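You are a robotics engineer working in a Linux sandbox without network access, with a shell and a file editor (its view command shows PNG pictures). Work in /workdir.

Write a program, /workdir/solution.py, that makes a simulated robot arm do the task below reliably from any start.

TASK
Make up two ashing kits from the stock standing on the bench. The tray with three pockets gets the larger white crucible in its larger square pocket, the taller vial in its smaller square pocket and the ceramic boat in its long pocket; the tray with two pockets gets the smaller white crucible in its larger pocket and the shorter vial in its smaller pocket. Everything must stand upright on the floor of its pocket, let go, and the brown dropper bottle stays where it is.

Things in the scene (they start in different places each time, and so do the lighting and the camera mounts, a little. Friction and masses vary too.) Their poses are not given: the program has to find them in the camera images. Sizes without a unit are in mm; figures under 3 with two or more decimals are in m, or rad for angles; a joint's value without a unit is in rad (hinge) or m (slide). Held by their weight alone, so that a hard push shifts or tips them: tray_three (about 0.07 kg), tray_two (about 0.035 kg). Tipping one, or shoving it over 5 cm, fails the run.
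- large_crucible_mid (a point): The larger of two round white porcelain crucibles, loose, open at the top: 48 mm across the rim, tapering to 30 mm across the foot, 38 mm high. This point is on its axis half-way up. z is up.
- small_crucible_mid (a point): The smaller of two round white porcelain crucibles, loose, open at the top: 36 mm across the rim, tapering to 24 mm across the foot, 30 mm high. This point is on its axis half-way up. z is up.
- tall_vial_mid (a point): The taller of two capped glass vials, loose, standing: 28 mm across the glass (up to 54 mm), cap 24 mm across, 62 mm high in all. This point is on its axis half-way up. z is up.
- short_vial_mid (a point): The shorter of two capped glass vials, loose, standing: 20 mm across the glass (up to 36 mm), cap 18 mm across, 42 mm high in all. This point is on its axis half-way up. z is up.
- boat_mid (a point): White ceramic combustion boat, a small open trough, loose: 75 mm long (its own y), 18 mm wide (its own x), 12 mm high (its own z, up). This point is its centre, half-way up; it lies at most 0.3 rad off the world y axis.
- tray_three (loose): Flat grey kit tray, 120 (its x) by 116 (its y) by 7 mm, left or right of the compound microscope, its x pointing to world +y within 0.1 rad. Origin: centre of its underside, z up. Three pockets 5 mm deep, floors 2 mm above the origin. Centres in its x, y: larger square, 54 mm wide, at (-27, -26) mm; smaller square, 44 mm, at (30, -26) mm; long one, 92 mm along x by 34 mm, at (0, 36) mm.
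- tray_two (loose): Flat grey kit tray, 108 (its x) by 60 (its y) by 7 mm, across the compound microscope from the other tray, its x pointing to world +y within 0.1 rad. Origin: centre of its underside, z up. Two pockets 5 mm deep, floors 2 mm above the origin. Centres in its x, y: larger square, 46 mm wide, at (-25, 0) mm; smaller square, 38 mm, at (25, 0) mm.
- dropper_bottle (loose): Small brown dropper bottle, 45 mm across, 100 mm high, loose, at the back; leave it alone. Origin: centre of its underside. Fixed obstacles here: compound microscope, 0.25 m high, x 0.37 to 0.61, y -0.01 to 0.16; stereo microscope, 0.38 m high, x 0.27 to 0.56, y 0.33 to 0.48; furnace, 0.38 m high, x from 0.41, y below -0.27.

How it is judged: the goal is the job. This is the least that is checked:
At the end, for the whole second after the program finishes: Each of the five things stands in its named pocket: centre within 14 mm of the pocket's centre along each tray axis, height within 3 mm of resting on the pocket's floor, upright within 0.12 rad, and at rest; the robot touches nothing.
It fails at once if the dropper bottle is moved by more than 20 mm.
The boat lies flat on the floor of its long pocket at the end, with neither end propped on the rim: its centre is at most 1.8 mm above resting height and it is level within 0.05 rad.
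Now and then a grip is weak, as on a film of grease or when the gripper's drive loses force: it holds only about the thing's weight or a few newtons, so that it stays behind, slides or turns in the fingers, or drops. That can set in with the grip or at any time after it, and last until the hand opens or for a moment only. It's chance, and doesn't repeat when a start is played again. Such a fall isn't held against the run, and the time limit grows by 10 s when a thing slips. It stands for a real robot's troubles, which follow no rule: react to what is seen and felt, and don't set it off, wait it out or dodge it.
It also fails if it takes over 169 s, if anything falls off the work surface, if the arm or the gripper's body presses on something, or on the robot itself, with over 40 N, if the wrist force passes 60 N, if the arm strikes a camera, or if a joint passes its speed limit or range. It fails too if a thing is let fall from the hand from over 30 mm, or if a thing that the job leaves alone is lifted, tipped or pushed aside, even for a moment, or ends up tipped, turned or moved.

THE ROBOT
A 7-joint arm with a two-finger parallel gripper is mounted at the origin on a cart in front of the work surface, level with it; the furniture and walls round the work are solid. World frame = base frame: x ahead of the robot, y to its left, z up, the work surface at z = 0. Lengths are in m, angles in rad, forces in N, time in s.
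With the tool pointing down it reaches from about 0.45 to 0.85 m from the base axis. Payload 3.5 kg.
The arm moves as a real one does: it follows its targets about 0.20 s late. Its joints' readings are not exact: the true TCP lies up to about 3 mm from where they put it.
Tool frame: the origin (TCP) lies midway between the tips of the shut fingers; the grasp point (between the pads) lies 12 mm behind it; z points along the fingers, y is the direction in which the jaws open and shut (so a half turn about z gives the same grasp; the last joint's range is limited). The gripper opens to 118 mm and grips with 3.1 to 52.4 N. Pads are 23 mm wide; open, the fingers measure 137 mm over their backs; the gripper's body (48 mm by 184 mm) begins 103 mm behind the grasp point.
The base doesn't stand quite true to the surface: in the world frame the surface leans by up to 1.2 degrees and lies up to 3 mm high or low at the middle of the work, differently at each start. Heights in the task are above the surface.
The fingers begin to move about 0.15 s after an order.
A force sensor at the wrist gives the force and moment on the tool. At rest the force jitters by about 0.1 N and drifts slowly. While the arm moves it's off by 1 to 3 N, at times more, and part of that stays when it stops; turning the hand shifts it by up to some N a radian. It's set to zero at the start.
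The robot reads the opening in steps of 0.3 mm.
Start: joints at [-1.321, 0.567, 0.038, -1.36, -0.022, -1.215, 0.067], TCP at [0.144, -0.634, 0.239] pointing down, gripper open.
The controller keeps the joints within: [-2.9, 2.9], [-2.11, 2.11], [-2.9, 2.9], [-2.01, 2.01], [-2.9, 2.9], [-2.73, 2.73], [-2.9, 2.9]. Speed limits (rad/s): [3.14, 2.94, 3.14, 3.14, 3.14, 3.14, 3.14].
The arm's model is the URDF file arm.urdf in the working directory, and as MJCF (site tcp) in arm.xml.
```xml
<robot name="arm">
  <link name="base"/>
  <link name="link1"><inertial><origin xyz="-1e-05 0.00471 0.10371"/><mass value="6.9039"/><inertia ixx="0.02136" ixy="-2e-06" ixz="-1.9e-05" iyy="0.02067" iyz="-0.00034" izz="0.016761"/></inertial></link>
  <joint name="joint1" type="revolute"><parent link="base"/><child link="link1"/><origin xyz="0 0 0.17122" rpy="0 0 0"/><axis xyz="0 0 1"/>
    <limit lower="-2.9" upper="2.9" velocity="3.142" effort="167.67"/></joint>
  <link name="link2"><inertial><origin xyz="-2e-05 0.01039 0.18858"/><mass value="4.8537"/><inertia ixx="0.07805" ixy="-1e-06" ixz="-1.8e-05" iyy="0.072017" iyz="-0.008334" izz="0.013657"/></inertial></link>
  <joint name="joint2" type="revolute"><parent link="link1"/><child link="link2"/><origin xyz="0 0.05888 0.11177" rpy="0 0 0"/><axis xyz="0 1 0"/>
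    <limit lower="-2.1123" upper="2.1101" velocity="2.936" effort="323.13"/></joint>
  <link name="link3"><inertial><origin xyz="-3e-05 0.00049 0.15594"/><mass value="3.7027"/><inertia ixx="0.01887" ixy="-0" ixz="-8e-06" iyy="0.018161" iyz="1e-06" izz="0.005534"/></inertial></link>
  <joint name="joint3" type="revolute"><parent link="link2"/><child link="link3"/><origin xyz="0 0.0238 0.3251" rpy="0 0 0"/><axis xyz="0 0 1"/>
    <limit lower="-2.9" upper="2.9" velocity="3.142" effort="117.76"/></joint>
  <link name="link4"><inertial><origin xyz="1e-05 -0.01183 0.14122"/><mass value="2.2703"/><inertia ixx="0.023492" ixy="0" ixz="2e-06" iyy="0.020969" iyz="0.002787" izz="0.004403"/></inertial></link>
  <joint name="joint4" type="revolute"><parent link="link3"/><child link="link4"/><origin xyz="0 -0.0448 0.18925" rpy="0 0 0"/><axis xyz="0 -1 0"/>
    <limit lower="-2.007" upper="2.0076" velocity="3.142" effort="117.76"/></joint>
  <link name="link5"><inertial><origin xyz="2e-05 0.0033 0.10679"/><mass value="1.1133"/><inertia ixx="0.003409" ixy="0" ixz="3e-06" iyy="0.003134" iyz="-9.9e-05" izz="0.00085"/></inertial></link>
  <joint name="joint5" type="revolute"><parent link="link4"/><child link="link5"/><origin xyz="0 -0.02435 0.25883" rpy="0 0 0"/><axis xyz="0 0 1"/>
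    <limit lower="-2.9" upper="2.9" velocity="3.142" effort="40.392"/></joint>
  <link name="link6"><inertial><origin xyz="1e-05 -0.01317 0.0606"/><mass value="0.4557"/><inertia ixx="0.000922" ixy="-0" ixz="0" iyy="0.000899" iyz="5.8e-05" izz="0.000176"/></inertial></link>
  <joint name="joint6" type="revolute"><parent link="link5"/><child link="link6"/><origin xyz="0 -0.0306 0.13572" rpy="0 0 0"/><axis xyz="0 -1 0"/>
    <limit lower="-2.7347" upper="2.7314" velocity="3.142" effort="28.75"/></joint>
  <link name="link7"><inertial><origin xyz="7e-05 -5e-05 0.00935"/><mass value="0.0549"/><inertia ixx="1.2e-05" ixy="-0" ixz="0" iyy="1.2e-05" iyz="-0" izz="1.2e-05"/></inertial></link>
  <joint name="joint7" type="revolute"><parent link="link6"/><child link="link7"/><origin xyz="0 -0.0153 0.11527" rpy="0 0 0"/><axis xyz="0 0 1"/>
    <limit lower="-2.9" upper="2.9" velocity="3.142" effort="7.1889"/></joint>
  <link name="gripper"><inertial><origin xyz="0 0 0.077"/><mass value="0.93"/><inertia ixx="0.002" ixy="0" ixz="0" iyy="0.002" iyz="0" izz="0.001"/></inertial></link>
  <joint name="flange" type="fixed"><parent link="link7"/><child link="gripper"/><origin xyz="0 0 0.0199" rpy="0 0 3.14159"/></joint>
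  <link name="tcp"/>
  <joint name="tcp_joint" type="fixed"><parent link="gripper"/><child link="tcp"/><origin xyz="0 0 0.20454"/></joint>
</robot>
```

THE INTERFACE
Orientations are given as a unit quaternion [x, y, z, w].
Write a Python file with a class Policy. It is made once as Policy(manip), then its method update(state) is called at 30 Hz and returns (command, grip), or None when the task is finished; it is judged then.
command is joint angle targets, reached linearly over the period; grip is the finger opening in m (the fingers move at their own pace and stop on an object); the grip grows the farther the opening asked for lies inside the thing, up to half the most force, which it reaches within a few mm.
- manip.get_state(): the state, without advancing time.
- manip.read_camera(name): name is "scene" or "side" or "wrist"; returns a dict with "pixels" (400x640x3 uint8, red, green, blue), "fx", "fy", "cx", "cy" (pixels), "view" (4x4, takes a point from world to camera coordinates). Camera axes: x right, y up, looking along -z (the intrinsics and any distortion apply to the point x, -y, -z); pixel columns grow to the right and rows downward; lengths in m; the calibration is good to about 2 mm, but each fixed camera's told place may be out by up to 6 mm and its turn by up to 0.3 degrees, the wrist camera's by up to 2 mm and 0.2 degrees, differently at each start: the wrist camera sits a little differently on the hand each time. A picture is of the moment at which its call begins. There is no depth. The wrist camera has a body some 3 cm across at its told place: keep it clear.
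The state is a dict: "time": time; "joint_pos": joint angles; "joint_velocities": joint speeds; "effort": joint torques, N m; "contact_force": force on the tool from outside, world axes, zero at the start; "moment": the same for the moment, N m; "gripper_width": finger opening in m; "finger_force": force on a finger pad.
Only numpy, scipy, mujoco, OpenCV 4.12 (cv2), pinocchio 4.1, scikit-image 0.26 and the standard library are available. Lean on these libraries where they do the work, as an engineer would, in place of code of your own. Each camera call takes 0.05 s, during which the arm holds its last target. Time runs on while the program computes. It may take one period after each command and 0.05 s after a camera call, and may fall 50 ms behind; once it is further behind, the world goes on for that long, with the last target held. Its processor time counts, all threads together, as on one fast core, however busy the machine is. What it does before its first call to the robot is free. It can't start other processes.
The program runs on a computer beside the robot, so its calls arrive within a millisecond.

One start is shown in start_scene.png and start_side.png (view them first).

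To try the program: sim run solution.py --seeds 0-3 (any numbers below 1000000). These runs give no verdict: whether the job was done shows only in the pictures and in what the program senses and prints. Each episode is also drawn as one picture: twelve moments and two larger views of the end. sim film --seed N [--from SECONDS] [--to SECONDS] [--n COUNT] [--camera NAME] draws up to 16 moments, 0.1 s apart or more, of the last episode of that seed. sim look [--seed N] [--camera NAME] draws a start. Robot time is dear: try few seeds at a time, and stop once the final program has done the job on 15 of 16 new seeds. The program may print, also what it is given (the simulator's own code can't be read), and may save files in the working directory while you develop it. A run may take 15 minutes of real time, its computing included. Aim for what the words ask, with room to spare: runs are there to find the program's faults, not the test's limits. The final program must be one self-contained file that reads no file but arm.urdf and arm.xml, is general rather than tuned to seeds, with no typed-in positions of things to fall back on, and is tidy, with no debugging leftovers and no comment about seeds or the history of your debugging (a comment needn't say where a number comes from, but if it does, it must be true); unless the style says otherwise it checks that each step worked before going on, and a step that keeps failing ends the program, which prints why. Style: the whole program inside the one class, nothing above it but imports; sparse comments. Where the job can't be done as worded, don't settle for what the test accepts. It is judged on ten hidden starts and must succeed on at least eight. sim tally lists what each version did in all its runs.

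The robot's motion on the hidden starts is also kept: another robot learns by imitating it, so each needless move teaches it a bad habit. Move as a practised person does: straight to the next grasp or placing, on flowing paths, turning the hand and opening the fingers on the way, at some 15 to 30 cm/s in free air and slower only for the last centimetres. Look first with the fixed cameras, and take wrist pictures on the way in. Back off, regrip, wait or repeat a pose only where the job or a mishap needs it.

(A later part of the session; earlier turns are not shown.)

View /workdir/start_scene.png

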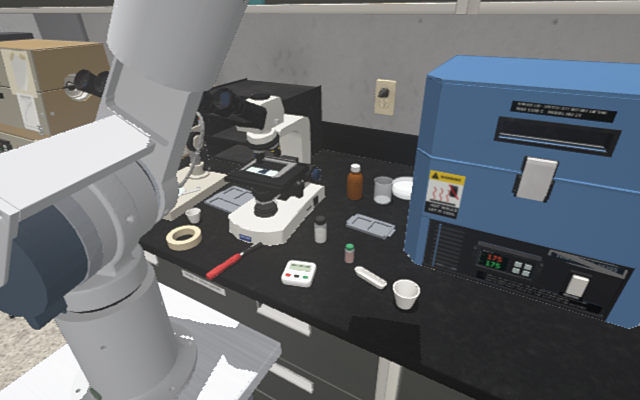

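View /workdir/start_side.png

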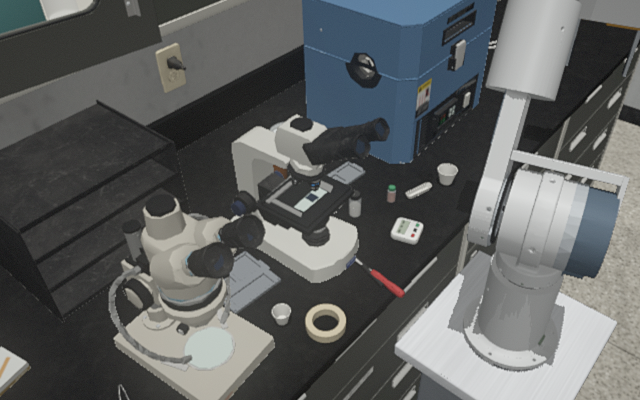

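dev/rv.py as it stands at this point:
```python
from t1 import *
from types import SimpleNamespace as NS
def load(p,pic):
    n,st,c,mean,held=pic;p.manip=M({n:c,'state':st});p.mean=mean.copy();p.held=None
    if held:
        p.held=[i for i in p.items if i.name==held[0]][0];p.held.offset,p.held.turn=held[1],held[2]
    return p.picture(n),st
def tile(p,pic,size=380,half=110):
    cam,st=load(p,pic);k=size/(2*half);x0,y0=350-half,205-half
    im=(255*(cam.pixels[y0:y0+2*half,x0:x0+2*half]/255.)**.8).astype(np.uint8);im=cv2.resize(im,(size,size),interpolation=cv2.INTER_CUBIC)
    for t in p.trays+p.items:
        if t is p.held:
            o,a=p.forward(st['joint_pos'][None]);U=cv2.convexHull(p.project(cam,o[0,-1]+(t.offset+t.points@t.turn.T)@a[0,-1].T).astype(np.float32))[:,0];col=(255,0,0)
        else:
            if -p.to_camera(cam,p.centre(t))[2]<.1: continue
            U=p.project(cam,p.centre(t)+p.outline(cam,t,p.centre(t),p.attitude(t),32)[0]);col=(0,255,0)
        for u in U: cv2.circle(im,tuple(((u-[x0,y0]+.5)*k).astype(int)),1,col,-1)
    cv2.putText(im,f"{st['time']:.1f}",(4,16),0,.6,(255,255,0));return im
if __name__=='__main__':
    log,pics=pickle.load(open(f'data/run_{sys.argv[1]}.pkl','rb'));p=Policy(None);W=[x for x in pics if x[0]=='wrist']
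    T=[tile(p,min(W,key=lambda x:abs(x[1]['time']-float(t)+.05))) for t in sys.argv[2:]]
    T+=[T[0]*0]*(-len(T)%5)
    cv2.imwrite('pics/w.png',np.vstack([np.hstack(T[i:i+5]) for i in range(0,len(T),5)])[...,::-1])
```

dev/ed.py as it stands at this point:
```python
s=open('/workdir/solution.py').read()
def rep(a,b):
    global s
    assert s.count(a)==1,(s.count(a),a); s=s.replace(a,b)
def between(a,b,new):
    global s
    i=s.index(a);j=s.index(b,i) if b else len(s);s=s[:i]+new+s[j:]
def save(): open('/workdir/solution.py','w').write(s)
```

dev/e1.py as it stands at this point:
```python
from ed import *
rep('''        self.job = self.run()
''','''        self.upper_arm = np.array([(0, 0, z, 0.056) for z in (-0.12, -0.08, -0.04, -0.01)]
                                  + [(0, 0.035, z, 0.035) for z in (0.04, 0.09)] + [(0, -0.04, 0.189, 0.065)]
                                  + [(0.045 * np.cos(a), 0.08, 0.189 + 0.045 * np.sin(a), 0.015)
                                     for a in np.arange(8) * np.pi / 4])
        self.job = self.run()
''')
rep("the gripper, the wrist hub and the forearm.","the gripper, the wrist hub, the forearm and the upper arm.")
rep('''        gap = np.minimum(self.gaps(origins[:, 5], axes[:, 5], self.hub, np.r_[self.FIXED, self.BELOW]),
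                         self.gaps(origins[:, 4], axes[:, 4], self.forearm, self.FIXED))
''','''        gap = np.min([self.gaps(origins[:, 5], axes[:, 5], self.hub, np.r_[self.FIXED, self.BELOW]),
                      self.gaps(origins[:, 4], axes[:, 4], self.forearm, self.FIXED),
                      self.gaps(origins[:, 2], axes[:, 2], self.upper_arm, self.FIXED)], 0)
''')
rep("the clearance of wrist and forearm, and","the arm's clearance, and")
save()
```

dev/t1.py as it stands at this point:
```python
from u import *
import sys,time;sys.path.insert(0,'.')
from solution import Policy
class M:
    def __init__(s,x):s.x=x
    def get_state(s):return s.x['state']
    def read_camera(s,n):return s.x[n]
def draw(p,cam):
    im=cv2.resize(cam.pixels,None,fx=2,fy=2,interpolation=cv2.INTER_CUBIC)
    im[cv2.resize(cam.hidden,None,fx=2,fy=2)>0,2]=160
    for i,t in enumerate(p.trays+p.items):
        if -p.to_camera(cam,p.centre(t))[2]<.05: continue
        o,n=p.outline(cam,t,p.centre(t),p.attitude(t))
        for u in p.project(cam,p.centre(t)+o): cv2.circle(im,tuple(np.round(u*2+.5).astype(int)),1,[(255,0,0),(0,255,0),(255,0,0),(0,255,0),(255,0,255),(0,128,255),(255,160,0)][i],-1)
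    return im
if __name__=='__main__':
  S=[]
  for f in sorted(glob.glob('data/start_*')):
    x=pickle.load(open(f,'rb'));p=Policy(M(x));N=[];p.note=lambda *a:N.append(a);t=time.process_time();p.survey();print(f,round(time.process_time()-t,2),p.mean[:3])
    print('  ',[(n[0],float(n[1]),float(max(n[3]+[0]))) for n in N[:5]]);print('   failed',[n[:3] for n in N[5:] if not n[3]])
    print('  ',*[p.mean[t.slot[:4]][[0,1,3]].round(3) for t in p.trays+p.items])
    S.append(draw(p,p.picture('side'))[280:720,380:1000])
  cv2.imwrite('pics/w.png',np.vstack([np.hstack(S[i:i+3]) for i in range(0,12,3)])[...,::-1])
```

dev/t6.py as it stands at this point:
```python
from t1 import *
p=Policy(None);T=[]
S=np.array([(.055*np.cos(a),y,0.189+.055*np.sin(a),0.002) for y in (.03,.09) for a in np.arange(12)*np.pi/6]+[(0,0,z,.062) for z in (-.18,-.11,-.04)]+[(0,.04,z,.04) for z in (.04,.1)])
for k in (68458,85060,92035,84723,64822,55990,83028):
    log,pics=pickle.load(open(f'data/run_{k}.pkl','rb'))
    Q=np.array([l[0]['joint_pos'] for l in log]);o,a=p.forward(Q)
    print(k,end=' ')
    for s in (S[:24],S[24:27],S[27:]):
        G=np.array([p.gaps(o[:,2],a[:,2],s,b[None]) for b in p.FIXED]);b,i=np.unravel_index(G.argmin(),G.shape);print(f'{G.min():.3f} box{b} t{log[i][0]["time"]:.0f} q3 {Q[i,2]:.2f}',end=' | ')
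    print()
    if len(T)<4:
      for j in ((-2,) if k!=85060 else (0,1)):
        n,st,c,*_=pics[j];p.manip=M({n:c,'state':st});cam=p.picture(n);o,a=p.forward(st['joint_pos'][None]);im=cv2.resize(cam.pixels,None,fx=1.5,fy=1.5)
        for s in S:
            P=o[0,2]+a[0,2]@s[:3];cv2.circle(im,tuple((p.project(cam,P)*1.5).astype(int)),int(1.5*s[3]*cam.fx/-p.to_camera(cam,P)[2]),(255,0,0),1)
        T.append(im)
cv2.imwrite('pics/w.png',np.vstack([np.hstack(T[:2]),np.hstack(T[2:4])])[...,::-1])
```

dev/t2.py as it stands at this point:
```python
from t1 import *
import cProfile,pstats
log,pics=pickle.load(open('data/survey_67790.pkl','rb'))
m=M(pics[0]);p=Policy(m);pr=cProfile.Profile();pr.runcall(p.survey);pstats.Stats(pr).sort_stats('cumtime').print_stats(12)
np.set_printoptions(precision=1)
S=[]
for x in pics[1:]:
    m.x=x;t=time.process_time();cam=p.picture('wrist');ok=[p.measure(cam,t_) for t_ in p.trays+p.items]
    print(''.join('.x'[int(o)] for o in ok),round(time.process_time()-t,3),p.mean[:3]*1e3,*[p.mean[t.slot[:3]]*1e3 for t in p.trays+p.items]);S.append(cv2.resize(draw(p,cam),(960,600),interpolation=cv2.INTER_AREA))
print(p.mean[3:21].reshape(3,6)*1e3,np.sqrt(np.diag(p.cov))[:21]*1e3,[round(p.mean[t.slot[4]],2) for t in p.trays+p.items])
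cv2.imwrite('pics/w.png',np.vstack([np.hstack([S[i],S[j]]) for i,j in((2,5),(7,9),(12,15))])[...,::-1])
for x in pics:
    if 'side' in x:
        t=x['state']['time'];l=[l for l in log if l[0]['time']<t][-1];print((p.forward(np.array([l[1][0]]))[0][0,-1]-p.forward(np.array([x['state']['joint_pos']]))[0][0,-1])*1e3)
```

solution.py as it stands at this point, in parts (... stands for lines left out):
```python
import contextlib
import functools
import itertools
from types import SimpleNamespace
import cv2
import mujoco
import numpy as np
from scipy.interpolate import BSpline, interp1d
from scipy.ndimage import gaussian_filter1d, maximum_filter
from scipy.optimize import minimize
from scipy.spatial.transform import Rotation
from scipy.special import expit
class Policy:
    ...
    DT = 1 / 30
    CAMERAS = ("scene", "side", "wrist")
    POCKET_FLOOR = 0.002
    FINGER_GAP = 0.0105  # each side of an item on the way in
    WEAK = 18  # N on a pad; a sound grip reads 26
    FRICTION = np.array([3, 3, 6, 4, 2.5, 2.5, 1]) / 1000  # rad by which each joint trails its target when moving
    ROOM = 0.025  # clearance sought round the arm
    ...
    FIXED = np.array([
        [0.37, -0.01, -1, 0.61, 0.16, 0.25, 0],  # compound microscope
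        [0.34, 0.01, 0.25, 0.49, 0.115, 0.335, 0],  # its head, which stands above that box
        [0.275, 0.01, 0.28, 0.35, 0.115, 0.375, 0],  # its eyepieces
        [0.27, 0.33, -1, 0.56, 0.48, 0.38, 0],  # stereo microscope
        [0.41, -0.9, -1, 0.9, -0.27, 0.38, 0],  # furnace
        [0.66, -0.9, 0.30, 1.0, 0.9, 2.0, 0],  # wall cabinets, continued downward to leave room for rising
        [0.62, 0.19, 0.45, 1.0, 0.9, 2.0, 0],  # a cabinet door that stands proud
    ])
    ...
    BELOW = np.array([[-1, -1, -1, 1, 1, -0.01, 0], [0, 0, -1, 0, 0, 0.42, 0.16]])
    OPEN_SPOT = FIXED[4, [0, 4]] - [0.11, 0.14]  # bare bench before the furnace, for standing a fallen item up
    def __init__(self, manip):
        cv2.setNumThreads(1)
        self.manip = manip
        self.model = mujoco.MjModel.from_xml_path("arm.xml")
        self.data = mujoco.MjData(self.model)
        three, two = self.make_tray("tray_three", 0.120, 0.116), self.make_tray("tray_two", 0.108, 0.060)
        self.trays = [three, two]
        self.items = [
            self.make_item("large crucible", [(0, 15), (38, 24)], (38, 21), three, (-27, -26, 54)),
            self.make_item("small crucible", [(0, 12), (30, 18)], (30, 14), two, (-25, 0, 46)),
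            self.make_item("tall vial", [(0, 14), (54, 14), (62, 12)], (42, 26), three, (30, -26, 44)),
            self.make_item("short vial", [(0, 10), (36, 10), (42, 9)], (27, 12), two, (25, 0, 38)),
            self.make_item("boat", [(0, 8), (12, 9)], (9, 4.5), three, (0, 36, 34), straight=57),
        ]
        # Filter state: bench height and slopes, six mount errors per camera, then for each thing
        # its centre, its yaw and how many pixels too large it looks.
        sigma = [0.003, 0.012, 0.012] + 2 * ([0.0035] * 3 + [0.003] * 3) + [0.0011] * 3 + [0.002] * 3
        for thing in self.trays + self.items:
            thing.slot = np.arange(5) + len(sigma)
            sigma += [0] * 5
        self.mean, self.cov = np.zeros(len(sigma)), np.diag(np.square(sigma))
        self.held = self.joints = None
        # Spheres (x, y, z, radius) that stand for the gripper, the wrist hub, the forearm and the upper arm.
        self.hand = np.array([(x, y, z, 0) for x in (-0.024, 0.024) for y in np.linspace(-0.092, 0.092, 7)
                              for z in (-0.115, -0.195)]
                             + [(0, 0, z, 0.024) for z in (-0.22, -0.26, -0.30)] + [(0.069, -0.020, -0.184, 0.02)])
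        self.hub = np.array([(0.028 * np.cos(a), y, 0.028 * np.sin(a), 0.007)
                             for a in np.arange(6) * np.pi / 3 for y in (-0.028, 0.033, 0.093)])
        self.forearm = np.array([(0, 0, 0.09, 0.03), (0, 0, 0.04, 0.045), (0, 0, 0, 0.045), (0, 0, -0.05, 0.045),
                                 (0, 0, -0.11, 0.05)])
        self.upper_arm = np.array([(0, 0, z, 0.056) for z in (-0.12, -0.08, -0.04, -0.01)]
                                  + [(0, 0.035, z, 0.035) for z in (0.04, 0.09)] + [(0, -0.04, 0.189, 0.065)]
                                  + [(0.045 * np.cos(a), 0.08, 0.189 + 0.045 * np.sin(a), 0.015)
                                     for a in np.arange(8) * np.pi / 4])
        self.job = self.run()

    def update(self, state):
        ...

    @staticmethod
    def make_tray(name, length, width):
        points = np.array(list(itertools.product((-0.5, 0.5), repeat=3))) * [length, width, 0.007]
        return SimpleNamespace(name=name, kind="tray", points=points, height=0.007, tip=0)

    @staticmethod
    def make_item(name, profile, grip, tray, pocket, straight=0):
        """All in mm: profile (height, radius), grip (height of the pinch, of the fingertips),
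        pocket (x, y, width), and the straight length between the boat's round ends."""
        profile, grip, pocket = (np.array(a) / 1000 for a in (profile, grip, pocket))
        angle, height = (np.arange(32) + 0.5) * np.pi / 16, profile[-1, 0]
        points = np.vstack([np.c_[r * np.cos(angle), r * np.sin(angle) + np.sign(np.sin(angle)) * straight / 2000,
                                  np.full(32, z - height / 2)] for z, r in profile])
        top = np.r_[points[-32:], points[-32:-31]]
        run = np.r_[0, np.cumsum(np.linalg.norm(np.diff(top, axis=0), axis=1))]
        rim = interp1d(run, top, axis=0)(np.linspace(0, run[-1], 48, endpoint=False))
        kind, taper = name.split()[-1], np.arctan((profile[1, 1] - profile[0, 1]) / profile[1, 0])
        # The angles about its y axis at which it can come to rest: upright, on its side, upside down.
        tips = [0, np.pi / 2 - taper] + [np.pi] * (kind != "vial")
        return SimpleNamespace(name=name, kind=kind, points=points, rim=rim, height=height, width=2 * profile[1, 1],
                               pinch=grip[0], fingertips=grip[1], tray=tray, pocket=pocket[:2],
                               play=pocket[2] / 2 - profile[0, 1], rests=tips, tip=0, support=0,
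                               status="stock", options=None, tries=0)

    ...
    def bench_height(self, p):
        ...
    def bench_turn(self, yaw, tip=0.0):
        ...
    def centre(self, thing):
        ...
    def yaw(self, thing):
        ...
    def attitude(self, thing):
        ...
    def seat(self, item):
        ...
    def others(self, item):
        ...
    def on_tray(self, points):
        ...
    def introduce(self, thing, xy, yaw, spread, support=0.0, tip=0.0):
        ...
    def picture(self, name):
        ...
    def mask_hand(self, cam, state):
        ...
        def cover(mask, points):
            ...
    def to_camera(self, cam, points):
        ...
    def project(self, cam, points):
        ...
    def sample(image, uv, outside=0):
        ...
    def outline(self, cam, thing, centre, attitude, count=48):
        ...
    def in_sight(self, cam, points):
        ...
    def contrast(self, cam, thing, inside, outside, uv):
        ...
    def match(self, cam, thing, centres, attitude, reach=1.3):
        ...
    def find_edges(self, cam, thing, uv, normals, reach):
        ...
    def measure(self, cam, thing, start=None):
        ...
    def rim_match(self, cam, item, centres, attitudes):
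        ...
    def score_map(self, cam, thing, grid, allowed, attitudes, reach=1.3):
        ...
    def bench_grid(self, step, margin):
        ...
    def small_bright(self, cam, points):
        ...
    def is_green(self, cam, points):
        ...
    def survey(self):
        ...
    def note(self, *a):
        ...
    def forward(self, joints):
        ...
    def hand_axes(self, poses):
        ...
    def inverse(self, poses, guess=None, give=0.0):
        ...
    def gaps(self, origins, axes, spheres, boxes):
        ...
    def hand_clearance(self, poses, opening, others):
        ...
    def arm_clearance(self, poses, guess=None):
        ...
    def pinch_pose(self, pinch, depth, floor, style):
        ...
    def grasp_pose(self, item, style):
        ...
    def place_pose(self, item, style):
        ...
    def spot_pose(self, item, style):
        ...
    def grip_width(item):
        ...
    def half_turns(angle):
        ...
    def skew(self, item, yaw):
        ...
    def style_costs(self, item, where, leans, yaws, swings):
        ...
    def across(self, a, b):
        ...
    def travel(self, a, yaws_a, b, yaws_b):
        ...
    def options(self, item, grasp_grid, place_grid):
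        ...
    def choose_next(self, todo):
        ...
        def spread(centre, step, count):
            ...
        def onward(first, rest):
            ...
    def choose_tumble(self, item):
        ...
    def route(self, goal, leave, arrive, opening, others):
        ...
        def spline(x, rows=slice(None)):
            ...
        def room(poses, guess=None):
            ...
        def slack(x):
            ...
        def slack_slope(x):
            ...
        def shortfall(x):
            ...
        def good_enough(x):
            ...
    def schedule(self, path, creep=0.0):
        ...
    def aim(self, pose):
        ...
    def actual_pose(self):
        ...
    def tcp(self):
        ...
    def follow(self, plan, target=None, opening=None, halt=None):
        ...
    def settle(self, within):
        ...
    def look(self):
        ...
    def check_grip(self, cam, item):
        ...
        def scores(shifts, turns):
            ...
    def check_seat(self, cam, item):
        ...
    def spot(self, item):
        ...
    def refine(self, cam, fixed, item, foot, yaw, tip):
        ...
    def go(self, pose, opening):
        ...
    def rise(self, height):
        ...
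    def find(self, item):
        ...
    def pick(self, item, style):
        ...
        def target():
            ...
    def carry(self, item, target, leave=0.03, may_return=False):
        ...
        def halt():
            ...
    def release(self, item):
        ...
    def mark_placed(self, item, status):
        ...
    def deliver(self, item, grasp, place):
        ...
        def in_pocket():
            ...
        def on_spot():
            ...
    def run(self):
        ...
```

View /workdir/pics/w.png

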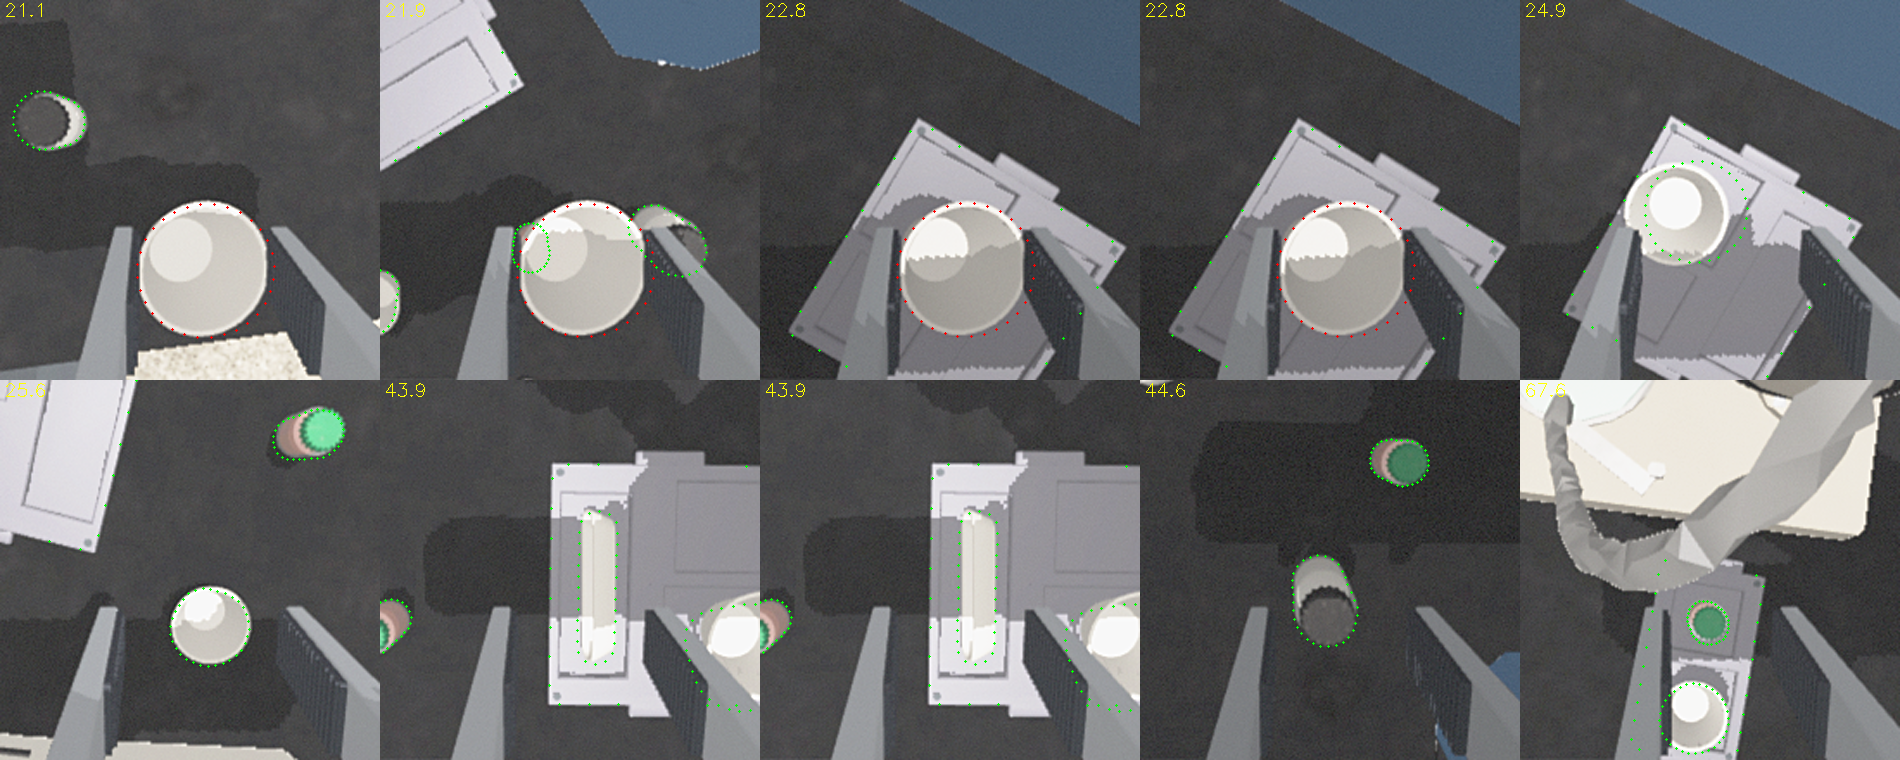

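```bash
cd /workdir && cat > dev/z.py <<'E'
from rv import *
T=[]
for a in sys.argv[1:]:
    k,t=a.split(':');log,pics=pickle.load(open(f'data/run_{k}.pkl','rb'));p=Policy(None);W=[x for x in pics if x[0]=='wrist']
    pic=min(W,key=lambda x:abs(x[1]['time']-float(t)+.05));cam,st=load(p,pic);b=p.items[4]
    c=cam.tcp if p.held is b else p.centre(b);u=np.clip(p.project(cam,c).astype(int),60,[580,340])
    im=cv2.resize(cam.pixels[u[1]-60:u[1]+60,u[0]-40:u[0]+40],None,fx=4.5,fy=4.5,interpolation=cv2.INTER_CUBIC);cv2.putText(im,f"{k} {st['time']:.1f}",(4,16),0,.6,(255,255,0));T.append(im)
T+=[T[0]*0]*(-len(T)%5)
cv2.imwrite('pics/w.png',np.vstack([np.hstack(T[i:i+5]) for i in range(0,len(T),5)])[...,::-1])
E
python3 dev/z.py 80142:32.6 80142:36.9 80142:38.2 80142:41 80142:43.98 80142:44.33 80142:56 92035:29.2 92035:35.91 92035:36.39
```

View /workdir/pics/w.png

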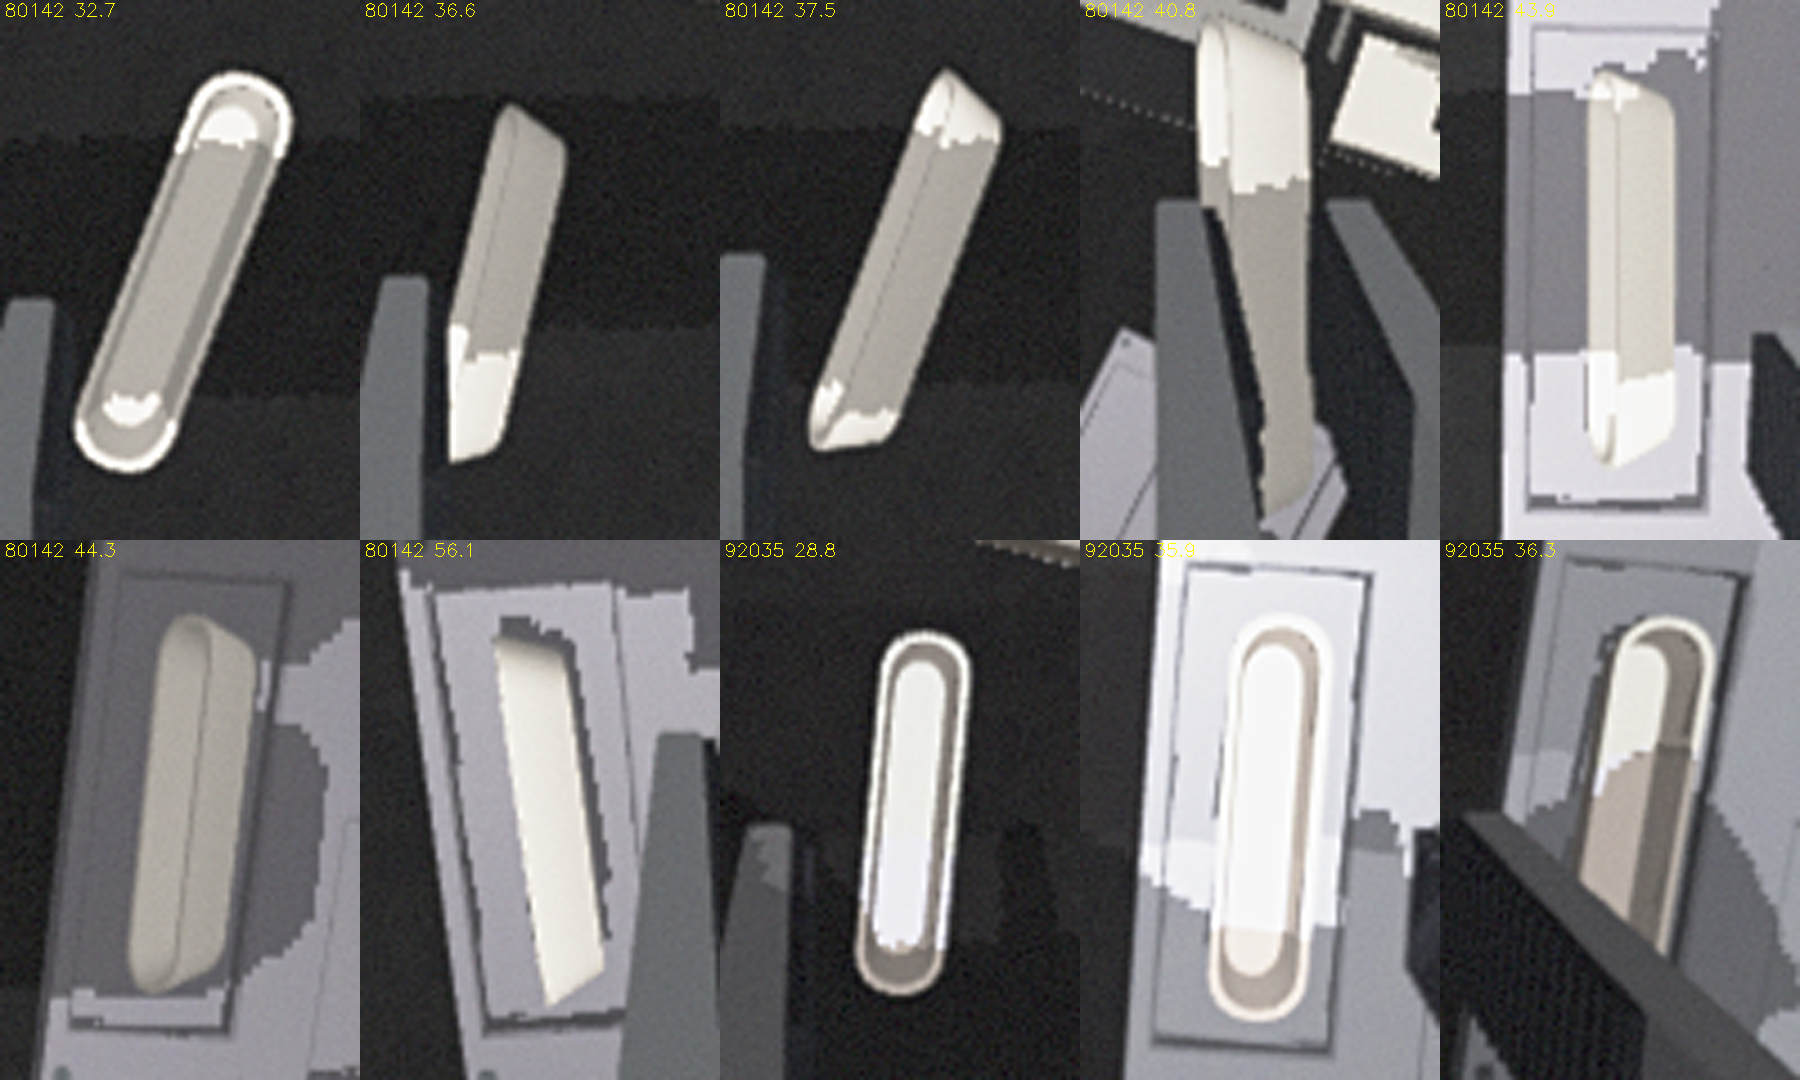

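```bash
cd /workdir && export OMP_NUM_THREADS=1; grep -h gripped data/run_80142.txt data/run_92035.txt; cat > dev/t8.py <<'E'
from rv import *
from scipy.optimize import minimize
from scipy.spatial.transform import Rotation as R
log,pics=pickle.load(open('data/run_80142.pkl','rb'));p=Policy(None);b=p.items[4]
P=[x for x in pics if 36.4<x[1]['time']<38.3];print([(x[0],round(x[1]['time'],2)) for x in P])
cams=[load(p,x)[0] for x in P];p.mean=P[-1][3].copy();b.status='stock';b.support=0
ang=(np.arange(32)+.5)*np.pi/16
def pts(rf,lf):return np.vstack([np.c_[r*np.cos(ang),r*np.sin(ang)+np.sign(np.sin(ang))*(l/2-r),np.full(32,z)] for z,r,l in((-.006,rf,lf),(.006,.009,.075))])
def f(v):
    b.points=pts(v[3]/1e3,v[4]/1e3);A=p.bench_turn(v[2]/30,v[5]/10);c=np.r_[v[:2]/1e3,0];c[2]=p.bench_height(c)-(b.points@A[2]).min()+v[6]/1e3;s=0
    for cam in cams:
        o,n=p.outline(cam,b,c,A,96);uv=p.project(cam,c+o);sh,fo,vi=p.find_edges(cam,b,uv,n,3);k=fo&vi
        s+=np.log1p((sh[k]/.5)**2).sum()+2*(vi&~fo).sum()
    return s
for y in (.05,3.19):
    r=min((minimize(f,np.r_[342,240.5,y*30,6.5,63,t,0],method='Powell') for t in (12,14,15.7)),key=lambda r:r.fun);print(r.fun,r.x)
E
python3 dev/t8.py
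```

```text
  3.24 gripped large crucible 0.045717 26.461874993692618
 11.02 gripped large crucible 0.045717 26.361668385147823
 19.80 gripped large crucible 0.046028000000000006 26.335175616308106
 26.49 gripped small crucible 0.033899000000000006 26.35002617360442
 33.62 gripped boat 0.017105000000000002 25.347627305844043
 38.46 gripped boat 0.012440000000000001 14.334664158054693
 45.54 gripped tall vial 0.027057 26.21879163198173
 54.65 gripped tall vial 0.027057 26.21271824813448
 60.54 gripped short vial 0.018971000000000002 26.224592916551046
  3.18 gripped small crucible 0.033899000000000006 26.367175159028875
 10.52 gripped small crucible 0.033588 26.517577072577367
 19.45 gripped small crucible 0.033899000000000006 26.377905216504587
 27.12 gripped boat 0.017105000000000002 23.05723071746172
 30.64 gripped boat 0.017105000000000002 26.776139688399496
 37.23 gripped large crucible 0.046028000000000006 26.35989446744065
 43.07 gripped tall vial 0.027057 26.218733661080478
 49.61 gripped short vial 0.018971000000000002 26.22425757581368
[('wrist', 36.62), ('side', 36.67), ('scene', 36.72), ('wrist', 37.48)]
188.75234655737427 [341.7075 243.94     1.9991   6.5363  69.4342  17.8661  -3.0536]
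101.54228200198155 [342.4952 241.5161  96.3237   6.4999  65.1358  13.5638   1.3925]
```

```bash
cd /workdir && export OMP_NUM_THREADS=1; cp solution.py dev/v3.py; cat > dev/e1.py <<'E'
from ed import *
rep('''[(0, 8), (12, 9)], (9, 4.5), three, (0, 36, 34), straight=57)''','''[(0, 6.5, 52), (12, 9, 57)], (9, 4.5), three, (0, 36, 34))''')
rep('''[(0, 15), (38, 24)]''','''[(0, 15, 0), (38, 24, 0)]''')
rep('''[(0, 12), (30, 18)]''','''[(0, 12, 0), (30, 18, 0)]''')
rep('''[(0, 14), (54, 14), (62, 12)]''','''[(0, 14, 0), (54, 14, 0), (62, 12, 0)]''')
rep('''[(0, 10), (36, 10), (42, 9)]''','''[(0, 10, 0), (36, 10, 0), (42, 9, 0)]''')
rep('''pocket, straight=0):
        """All in mm: profile (height, radius), grip (height of the pinch, of the fingertips),
        pocket (x, y, width), and the straight length between the boat's round ends."""''','''pocket):
        """All in mm: profile (height, radius, straight length between the round ends),
        grip (height of the pinch, of the fingertips) and pocket (x, y, width)."""''')
rep("straight / 2000,","straight / 2,")
rep("for z, r in profile","for z, r, straight in profile")
save()
E
python3 dev/e1.py; cat > dev/t9.py <<'E'
from rv import *
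def lip(p,cam,item,centre,A):
    n=np.roll(item.rim,-1,0)-np.roll(item.rim,1,0);n=np.cross(n,[0,0,1]);n/=np.linalg.norm(n,axis=1,keepdims=True)
    uv=p.project(cam,centre+(item.rim-np.arange(0,.0046,.0005)[:,None,None]*n)@A.T);v=np.log(p.sample(cam.grey,uv)+8);vis=p.sample(cam.fingers,uv,1).max(0)==0
    return v[:,vis].mean(1)-v[2,vis].mean()
for k in (80142,92035,68458,85060,84723,64822):
    log,pics=pickle.load(open(f'data/run_{k}.pkl','rb'));p=Policy(None);b=p.items[4];last=-9
    for pic in pics[2:]:
        if pic[0]!='wrist':continue
        cam,st=load(p,pic)
        if p.held is b:continue
        c=p.centre(b);d=-p.to_camera(cam,c)[2]
        if not .1<d<.45 or st['time']<last+1.2:continue
        best=(-1,)
        for sk in np.linspace(-.1,.1,9):
            A=p.bench_turn(p.yaw(b)+sk);C=c+np.mgrid[-.004:.004:17j,-.004:.004:17j,0:1].reshape(3,-1).T;s,seen=p.rim_match(cam,b,C,A[None])
            if s.max()>best[0] and seen[s.argmax()]>.6:best=(s.max(),C[s.argmax()],A)
        if best[0]<.5:continue
        last=st['time'];print(k,f"{st['time']:5.1f} d {d:.2f} s {best[0]:.2f} tray {int(p.on_tray(c))}",lip(p,cam,b,*best[1:]).round(2))
E
python3 dev/t9.py; python3 dev/t1.py | grep -A1 -E 'data|failed' | cut -c1-220 | grep -v '^--' | head -60
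```

```text
80142  29.6 d 0.38 s 1.00 tray 0 [-0.17 -0.05  0.    0.   -0.02 -0.04 -0.05 -0.06 -0.06 -0.06]
80142  31.9 d 0.26 s 0.99 tray 0 [-0.12 -0.02  0.   -0.01 -0.03 -0.03 -0.03 -0.03 -0.03 -0.03]
80142  37.5 d 0.26 s 0.93 tray 0 [-0.79 -0.4   0.    0.26  0.37  0.41  0.43  0.46  0.49  0.5 ]
80142  43.9 d 0.26 s 0.62 tray 1 [-0.17 -0.12  0.    0.09  0.1   0.11  0.11  0.11  0.1   0.11]
80142  52.7 d 0.26 s 0.58 tray 1 [-0.17 -0.08  0.    0.03  0.04  0.05  0.05  0.04  0.03 -0.04]
80142  55.3 d 0.25 s 0.60 tray 1 [-0.16 -0.07  0.    0.04  0.05  0.05  0.05  0.05  0.03 -0.01]
80142  58.8 d 0.29 s 0.53 tray 1 [-0.09 -0.04  0.    0.02  0.03  0.03  0.03  0.04  0.05  0.06]
80142  62.2 d 0.28 s 0.64 tray 1 [-0.03 -0.    0.    0.    0.01  0.01  0.01  0.    0.   -0.  ]
92035  23.1 d 0.39 s 1.00 tray 0 [-0.15 -0.03  0.   -0.02 -0.07 -0.13 -0.17 -0.2  -0.2  -0.2 ]
92035  25.6 d 0.26 s 1.00 tray 0 [-0.13 -0.01  0.   -0.04 -0.12 -0.2  -0.23 -0.23 -0.21 -0.2 ]
92035  28.8 d 0.29 s 0.63 tray 0 [-0.28 -0.14  0.    0.12  0.2   0.26  0.32  0.36  0.38  0.39]
92035  35.9 d 0.26 s 0.52 tray 1 [-0.01  0.01  0.   -0.05 -0.11 -0.17 -0.19 -0.17 -0.16 -0.14]
92035  38.9 d 0.26 s 0.97 tray 1 [-0.13 -0.03 -0.   -0.03 -0.09 -0.18 -0.24 -0.27 -0.26 -0.24]
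92035  41.3 d 0.27 s 0.77 tray 1 [-0.05  0.02 -0.   -0.09 -0.22 -0.29 -0.28 -0.23 -0.17 -0.11]
92035  44.8 d 0.25 s 0.97 tray 1 [-0.12 -0.01  0.   -0.05 -0.15 -0.25 -0.29 -0.28 -0.26 -0.25]
92035  47.6 d 0.28 s 0.93 tray 1 [-0.08  0.02  0.   -0.13 -0.27 -0.28 -0.25 -0.24 -0.22 -0.19]
68458   2.3 d 0.26 s 0.97 tray 0 [-0.1  -0.    0.   -0.02 -0.06 -0.1  -0.13 -0.12 -0.09 -0.05]
68458   4.1 d 0.27 s 1.00 tray 0 [-0.1  -0.   -0.   -0.03 -0.1  -0.15 -0.15 -0.1  -0.06 -0.04]
68458  17.1 d 0.23 s 1.00 tray 0 [-0.26 -0.04  0.   -0.05 -0.13 -0.2  -0.21 -0.2  -0.2  -0.2 ]
68458  21.2 d 0.26 s 0.88 tray 1 [-0.09  0.02  0.   -0.11 -0.25 -0.32 -0.32 -0.2  -0.08 -0.03]
68458  23.7 d 0.23 s 0.70 tray 1 [-0.04  0.    0.   -0.01 -0.07 -0.14 -0.16 -0.16 -0.15 -0.15]
68458  27.7 d 0.28 s 0.64 tray 1 [-0.02 -0.    0.   -0.   -0.03 -0.08 -0.14 -0.17 -0.17 -0.16]
68458  30.0 d 0.26 s 0.62 tray 1 [-0.02 -0.   -0.   -0.01 -0.04 -0.1  -0.15 -0.17 -0.16 -0.16]
68458  35.3 d 0.39 s 0.79 tray 1 [-0.04 -0.01  0.   -0.01 -0.04 -0.1  -0.16 -0.21 -0.24 -0.25]
85060   1.5 d 0.37 s 1.00 tray 0 [-0.06  0.   -0.   -0.03 -0.09 -0.14 -0.18 -0.18 -0.17 -0.16]
85060   7.0 d 0.28 s 0.99 tray 0 [-0.02  0.01 -0.   -0.01 -0.04 -0.06 -0.07 -0.07 -0.06 -0.06]
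85060   9.6 d 0.30 s 0.99 tray 0 [-0.09 -0.01  0.   -0.03 -0.08 -0.12 -0.13 -0.13 -0.13 -0.12]
85060  10.9 d 0.32 s 0.99 tray 0 [-0.07  0.    0.   -0.04 -0.11 -0.17 -0.19 -0.18 -0.17 -0.17]
85060  19.2 d 0.38 s 1.00 tray 0 [-0.12 -0.02  0.   -0.02 -0.05 -0.09 -0.13 -0.16 -0.15 -0.13]
85060  28.7 d 0.39 s 1.00 tray 0 [-0.16 -0.06  0.    0.03  0.03  0.   -0.01 -0.02 -0.02 -0.02]
85060  31.2 d 0.27 s 1.00 tray 0 [-0.16 -0.01  0.   -0.05 -0.15 -0.23 -0.26 -0.25 -0.23 -0.23]
85060  32.4 d 0.24 s 1.00 tray 0 [-0.26 -0.03  0.   -0.07 -0.16 -0.19 -0.18 -0.16 -0.14 -0.11]
85060  36.2 d 0.26 s 0.97 tray 1 [-0.12  0.01  0.   -0.09 -0.2  -0.25 -0.24 -0.17 -0.09 -0.03]
85060  42.5 d 0.27 s 0.92 tray 1 [-0.09  0.01  0.   -0.13 -0.32 -0.43 -0.4  -0.26 -0.15 -0.1 ]
85060  44.5 d 0.27 s 0.98 tray 1 [-0.1  -0.01  0.   -0.06 -0.17 -0.27 -0.31 -0.29 -0.27 -0.27]
84723  12.0 d 0.37 s 1.00 tray 0 [-0.17 -0.05 -0.   -0.02 -0.06 -0.11 -0.15 -0.17 -0.17 -0.16]
84723  14.0 d 0.25 s 1.00 tray 0 [-0.21 -0.03  0.   -0.04 -0.12 -0.19 -0.2  -0.19 -0.18 -0.17]
84723  20.6 d 0.25 s 0.83 tray 1 [-0.06  0.02 -0.   -0.09 -0.16 -0.18 -0.16 -0.15 -0.14 -0.12]
84723  22.9 d 0.23 s 0.96 tray 1 [-0.12 -0.02  0.   -0.05 -0.15 -0.24 -0.28 -0.28 -0.27 -0.26]
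84723  26.1 d 0.27 s 0.87 tray 1 [-0.06  0.01  0.   -0.09 -0.2  -0.26 -0.24 -0.18 -0.11 -0.04]
84723  27.6 d 0.37 s 0.97 tray 1 [-0.14 -0.04  0.   -0.01 -0.07 -0.15 -0.22 -0.26 -0.27 -0.26]
64822   1.6 d 0.37 s 1.00 tray 0 [-0.07 -0.01 -0.   -0.02 -0.06 -0.1  -0.13 -0.14 -0.14 -0.13]
64822   4.1 d 0.26 s 1.00 tray 0 [-0.1   0.   -0.   -0.04 -0.09 -0.12 -0.13 -0.13 -0.13 -0.13]
64822   7.9 d 0.28 s 1.00 tray 0 [-0.21 -0.02  0.   -0.06 -0.17 -0.27 -0.32 -0.32 -0.31 -0.31]
64822  10.0 d 0.24 s 1.00 tray 0 [-0.33 -0.05  0.   -0.11 -0.25 -0.29 -0.25 -0.22 -0.2  -0.18]
64822  12.6 d 0.26 s 1.00 tray 0 [-0.19 -0.02  0.   -0.08 -0.2  -0.3  -0.33 -0.33 -0.32 -0.31]
64822  19.3 d 0.25 s 0.88 tray 1 [-0.1   0.02  0.   -0.14 -0.31 -0.34 -0.3  -0.26 -0.24 -0.19]
64822  21.2 d 0.26 s 0.98 tray 1 [-0.17 -0.05 -0.   -0.04 -0.15 -0.26 -0.31 -0.31 -0.29 -0.28]
64822  23.5 d 0.29 s 0.59 tray 1 [ 0.02  0.05  0.   -0.1  -0.17 -0.2  -0.23 -0.23 -0.21 -0.18]
64822  29.7 d 0.39 s 0.57 tray 1 [-0.05 -0.02 -0.    0.02  0.03  0.03  0.01 -0.01 -0.02 -0.03]
64822  32.1 d 0.31 s 0.66 tray 1 [-0.04  0.01  0.   -0.05 -0.12 -0.2  -0.27 -0.29 -0.27 -0.21]
data/start_39776.pkl 1.22 [-0.0026  0.0059 -0.002 ]
   [('small crucible', 2.12, 1.07), ('short vial', 2.1, 0.86), ('boat', 2.08, 0.52), ('large crucible', 2.08, 0.93), ('tall vial', 1.86, 0.0)]
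   failed []
   [ 0.531 -0.156  1.48 ] [0.482 0.26  1.503] [ 0.403 -0.159  0.032] [ 0.423 -0.073 -0.01 ] [ 0.34  -0.317  0.016] [ 0.364 -0.245 -0.004] [0.358 0.248 0.225]
data/start_55990.pkl 1.27 [-0.0015  0.0072  0.0226]
   [('small crucible', 2.17, 1.22), ('boat', 2.17, 0.67), ('short vial', 2.1, 0.87), ('large crucible', 2.08, 1.13), ('tall vial', 1.86, 0.0)]
   failed []
   [ 0.533 -0.154  1.485] [0.496 0.261 1.475] [ 0.362  0.256 -0.007] [ 0.427 -0.062  0.005] [ 0.341 -0.308 -0.01 ] [ 0.37  -0.235  0.01 ] [ 0.405 -0.16  -0.232]
data/start_64822.pkl 1.3 [-0.0004 -0.0004  0.0184]
   [('boat', 2.2, 0.82), ('small crucible', 2.2, 1.11), ('short vial', 2.16, 0.7), ('large crucible', 2.11, 1.06), ('tall vial', 1.9, 0.0)]
   failed []
   [0.479 0.249 1.531] [ 0.545 -0.151  1.455] [0.363 0.247 0.018] [ 0.376 -0.233 -0.016] [ 0.424 -0.068 -0.01 ] [ 0.346 -0.312  0.01 ] [ 0.404 -0.161  0.218]
data/start_66933.pkl 1.16 [-0.0005  0.0354 -0.0004]
   [('small crucible', 2.15, 1.12), ('boat', 2.13, 0.67), ('large crucible', 2.06, 0.95), ('short vial', 2.0, 0.7), ('tall vial', 1.84, 0.0)]
   failed [('tray_three', 1, np.float64(0.56))]
   [0.494 0.274 1.627] [ 0.535 -0.162  1.663] [ 0.374 -0.227 -0.046] [ 0.432 -0.061 -0.012] [ 0.339 -0.312 -0.003] [ 0.361  0.26  -0.001] [ 0.406 -0.161  0.236]
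data/start_67790.pkl 1.13 [-0.0007 -0.0017  0.0196]
   [('small crucible', 2.14, 1.05), ('short vial', 2.11, 0.8), ('large crucible', 2.1, 0.87), ('boat', 2.07, 0.45), ('tall vial', 1.76, 0.0)]
   failed [('tray_two', 1, np.float64(0.57))]
   [ 0.54  -0.16   1.462] [0.505 0.262 1.585] [ 0.36  -0.237  0.003] [ 0.403 -0.168 -0.003] [ 0.421 -0.071  0.005] [ 0.345 -0.311 -0.001] [0.354 0.261 0.108]
data/start_68458.pkl 1.2 [ 0.0015 -0.0062  0.0063]
   [('boat', 2.16, 0.73), ('short vial', 2.16, 1.24), ('large crucible', 2.14, 1.33), ('small crucible', 2.07, 1.07), ('tall vial', 1.63, 0.0)]
   failed []
   [ 0.543 -0.157  1.543] [0.516 0.257 1.537] [ 0.403 -0.157 -0.021] [ 0.337 -0.322  0.015] [0.362 0.249 0.024] [ 0.38  -0.233  0.018] [ 0.427 -0.077 -0.213]
data/start_68459.pkl 1.19 [-0.0008 -0.0096  0.0028]
   [('large crucible', 2.18, 1.33), ('boat', 2.18, 0.71), ('small crucible', 2.16, 1.09), ('short vial', 2.04, 0.77), ('tall vial', 1.93, 0.0)]
   failed []
   [0.488 0.249 1.66 ] [ 0.538 -0.151  1.558] [ 0.425 -0.076 -0.045] [ 0.332 -0.313 -0.036] [ 0.374 -0.244 -0.01 ] [0.361 0.251 0.016] [ 0.402 -0.171 -0.2  ]
data/start_80142.pkl 0.88 [ 0.0002 -0.0083  0.0124]
   [('small crucible', 2.17, 1.14), ('short vial', 2.13, 0.82), ('large crucible', 2.12, 0.98), ('boat', 2.02, 0.54), ('tall vial', 1.81, 0.0)]
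   failed []
   [ 0.549 -0.157  1.496] [0.497 0.25  1.617] [ 0.348 -0.307 -0.001] [ 0.436 -0.073  0.003] [ 0.375 -0.231  0.008] [ 0.409 -0.167  0.05 ] [ 0.356  0.253 -0.098]
data/start_83028.pkl 0.86 [-0.0022  0.0133  0.001 ]
   [('small crucible', 2.2, 1.11), ('short vial', 2.2, 0.81), ('boat', 2.15, 0.66), ('large crucible', 2.1, 0.95), ('tall vial', 1.58, 0.0)]
   failed []
   [0.48  0.249 1.597] [ 0.527 -0.161  1.507] [ 0.328 -0.316  0.023] [ 0.402 -0.161 -0.012] [0.356 0.251 0.008] [ 0.432 -0.077  0.018] [ 0.366 -0.236 -0.289]
data/start_84723.pkl 0.83 [ 0.0012 -0.0085  0.0009]
   [('small crucible', 2.2, 1.13), ('short vial', 2.16, 0.69), ('large crucible', 2.16, 1.15), ('boat', 2.12, 0.54), ('tall vial', 1.77, 0.0)]
   failed []
   [ 0.545 -0.156  1.489] [0.495 0.249 1.516] [ 0.338 -0.308  0.037] [ 0.408 -0.169 -0.005] [ 0.371 -0.231  0.003] [ 0.433 -0.071  0.003] [ 0.354  0.251 -0.088]
data/start_85060.pkl 0.87 [-0.0015  0.0087  0.0166]
   [('small crucible', 2.19, 1.09), ('boat', 2.17, 0.7), ('large crucible', 2.08, 0.91), ('short vial', 1.95, 0.65), ('tall vial', 1.51, 0.0)]
   failed []
   [ 0.544 -0.156  1.594] [0.501 0.245 1.559] [ 0.363 -0.242  0.006] [ 0.428 -0.071 -0.012] [ 0.351  0.251 -0.002] [ 0.341 -0.317 -0.008] [ 0.399 -0.156  0.274]
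data/start_92035.pkl 0.82 [ 0.0004 -0.0052 -0.0027]
   [('boat', 2.16, 0.75), ('large crucible', 2.12, 1.32), ('small crucible', 2.09, 1.04), ('short vial', 2.08, 0.74), ('tall vial', 1.76, 0.0)]
   failed []
   [ 0.535 -0.153  1.629] [0.509 0.245 1.549] [ 0.405 -0.166  0.011] [ 0.338 -0.323 -0.016] [ 0.364 -0.238 -0.001] [ 0.423 -0.08  -0.012] [0.354 0.246 0.074]
```

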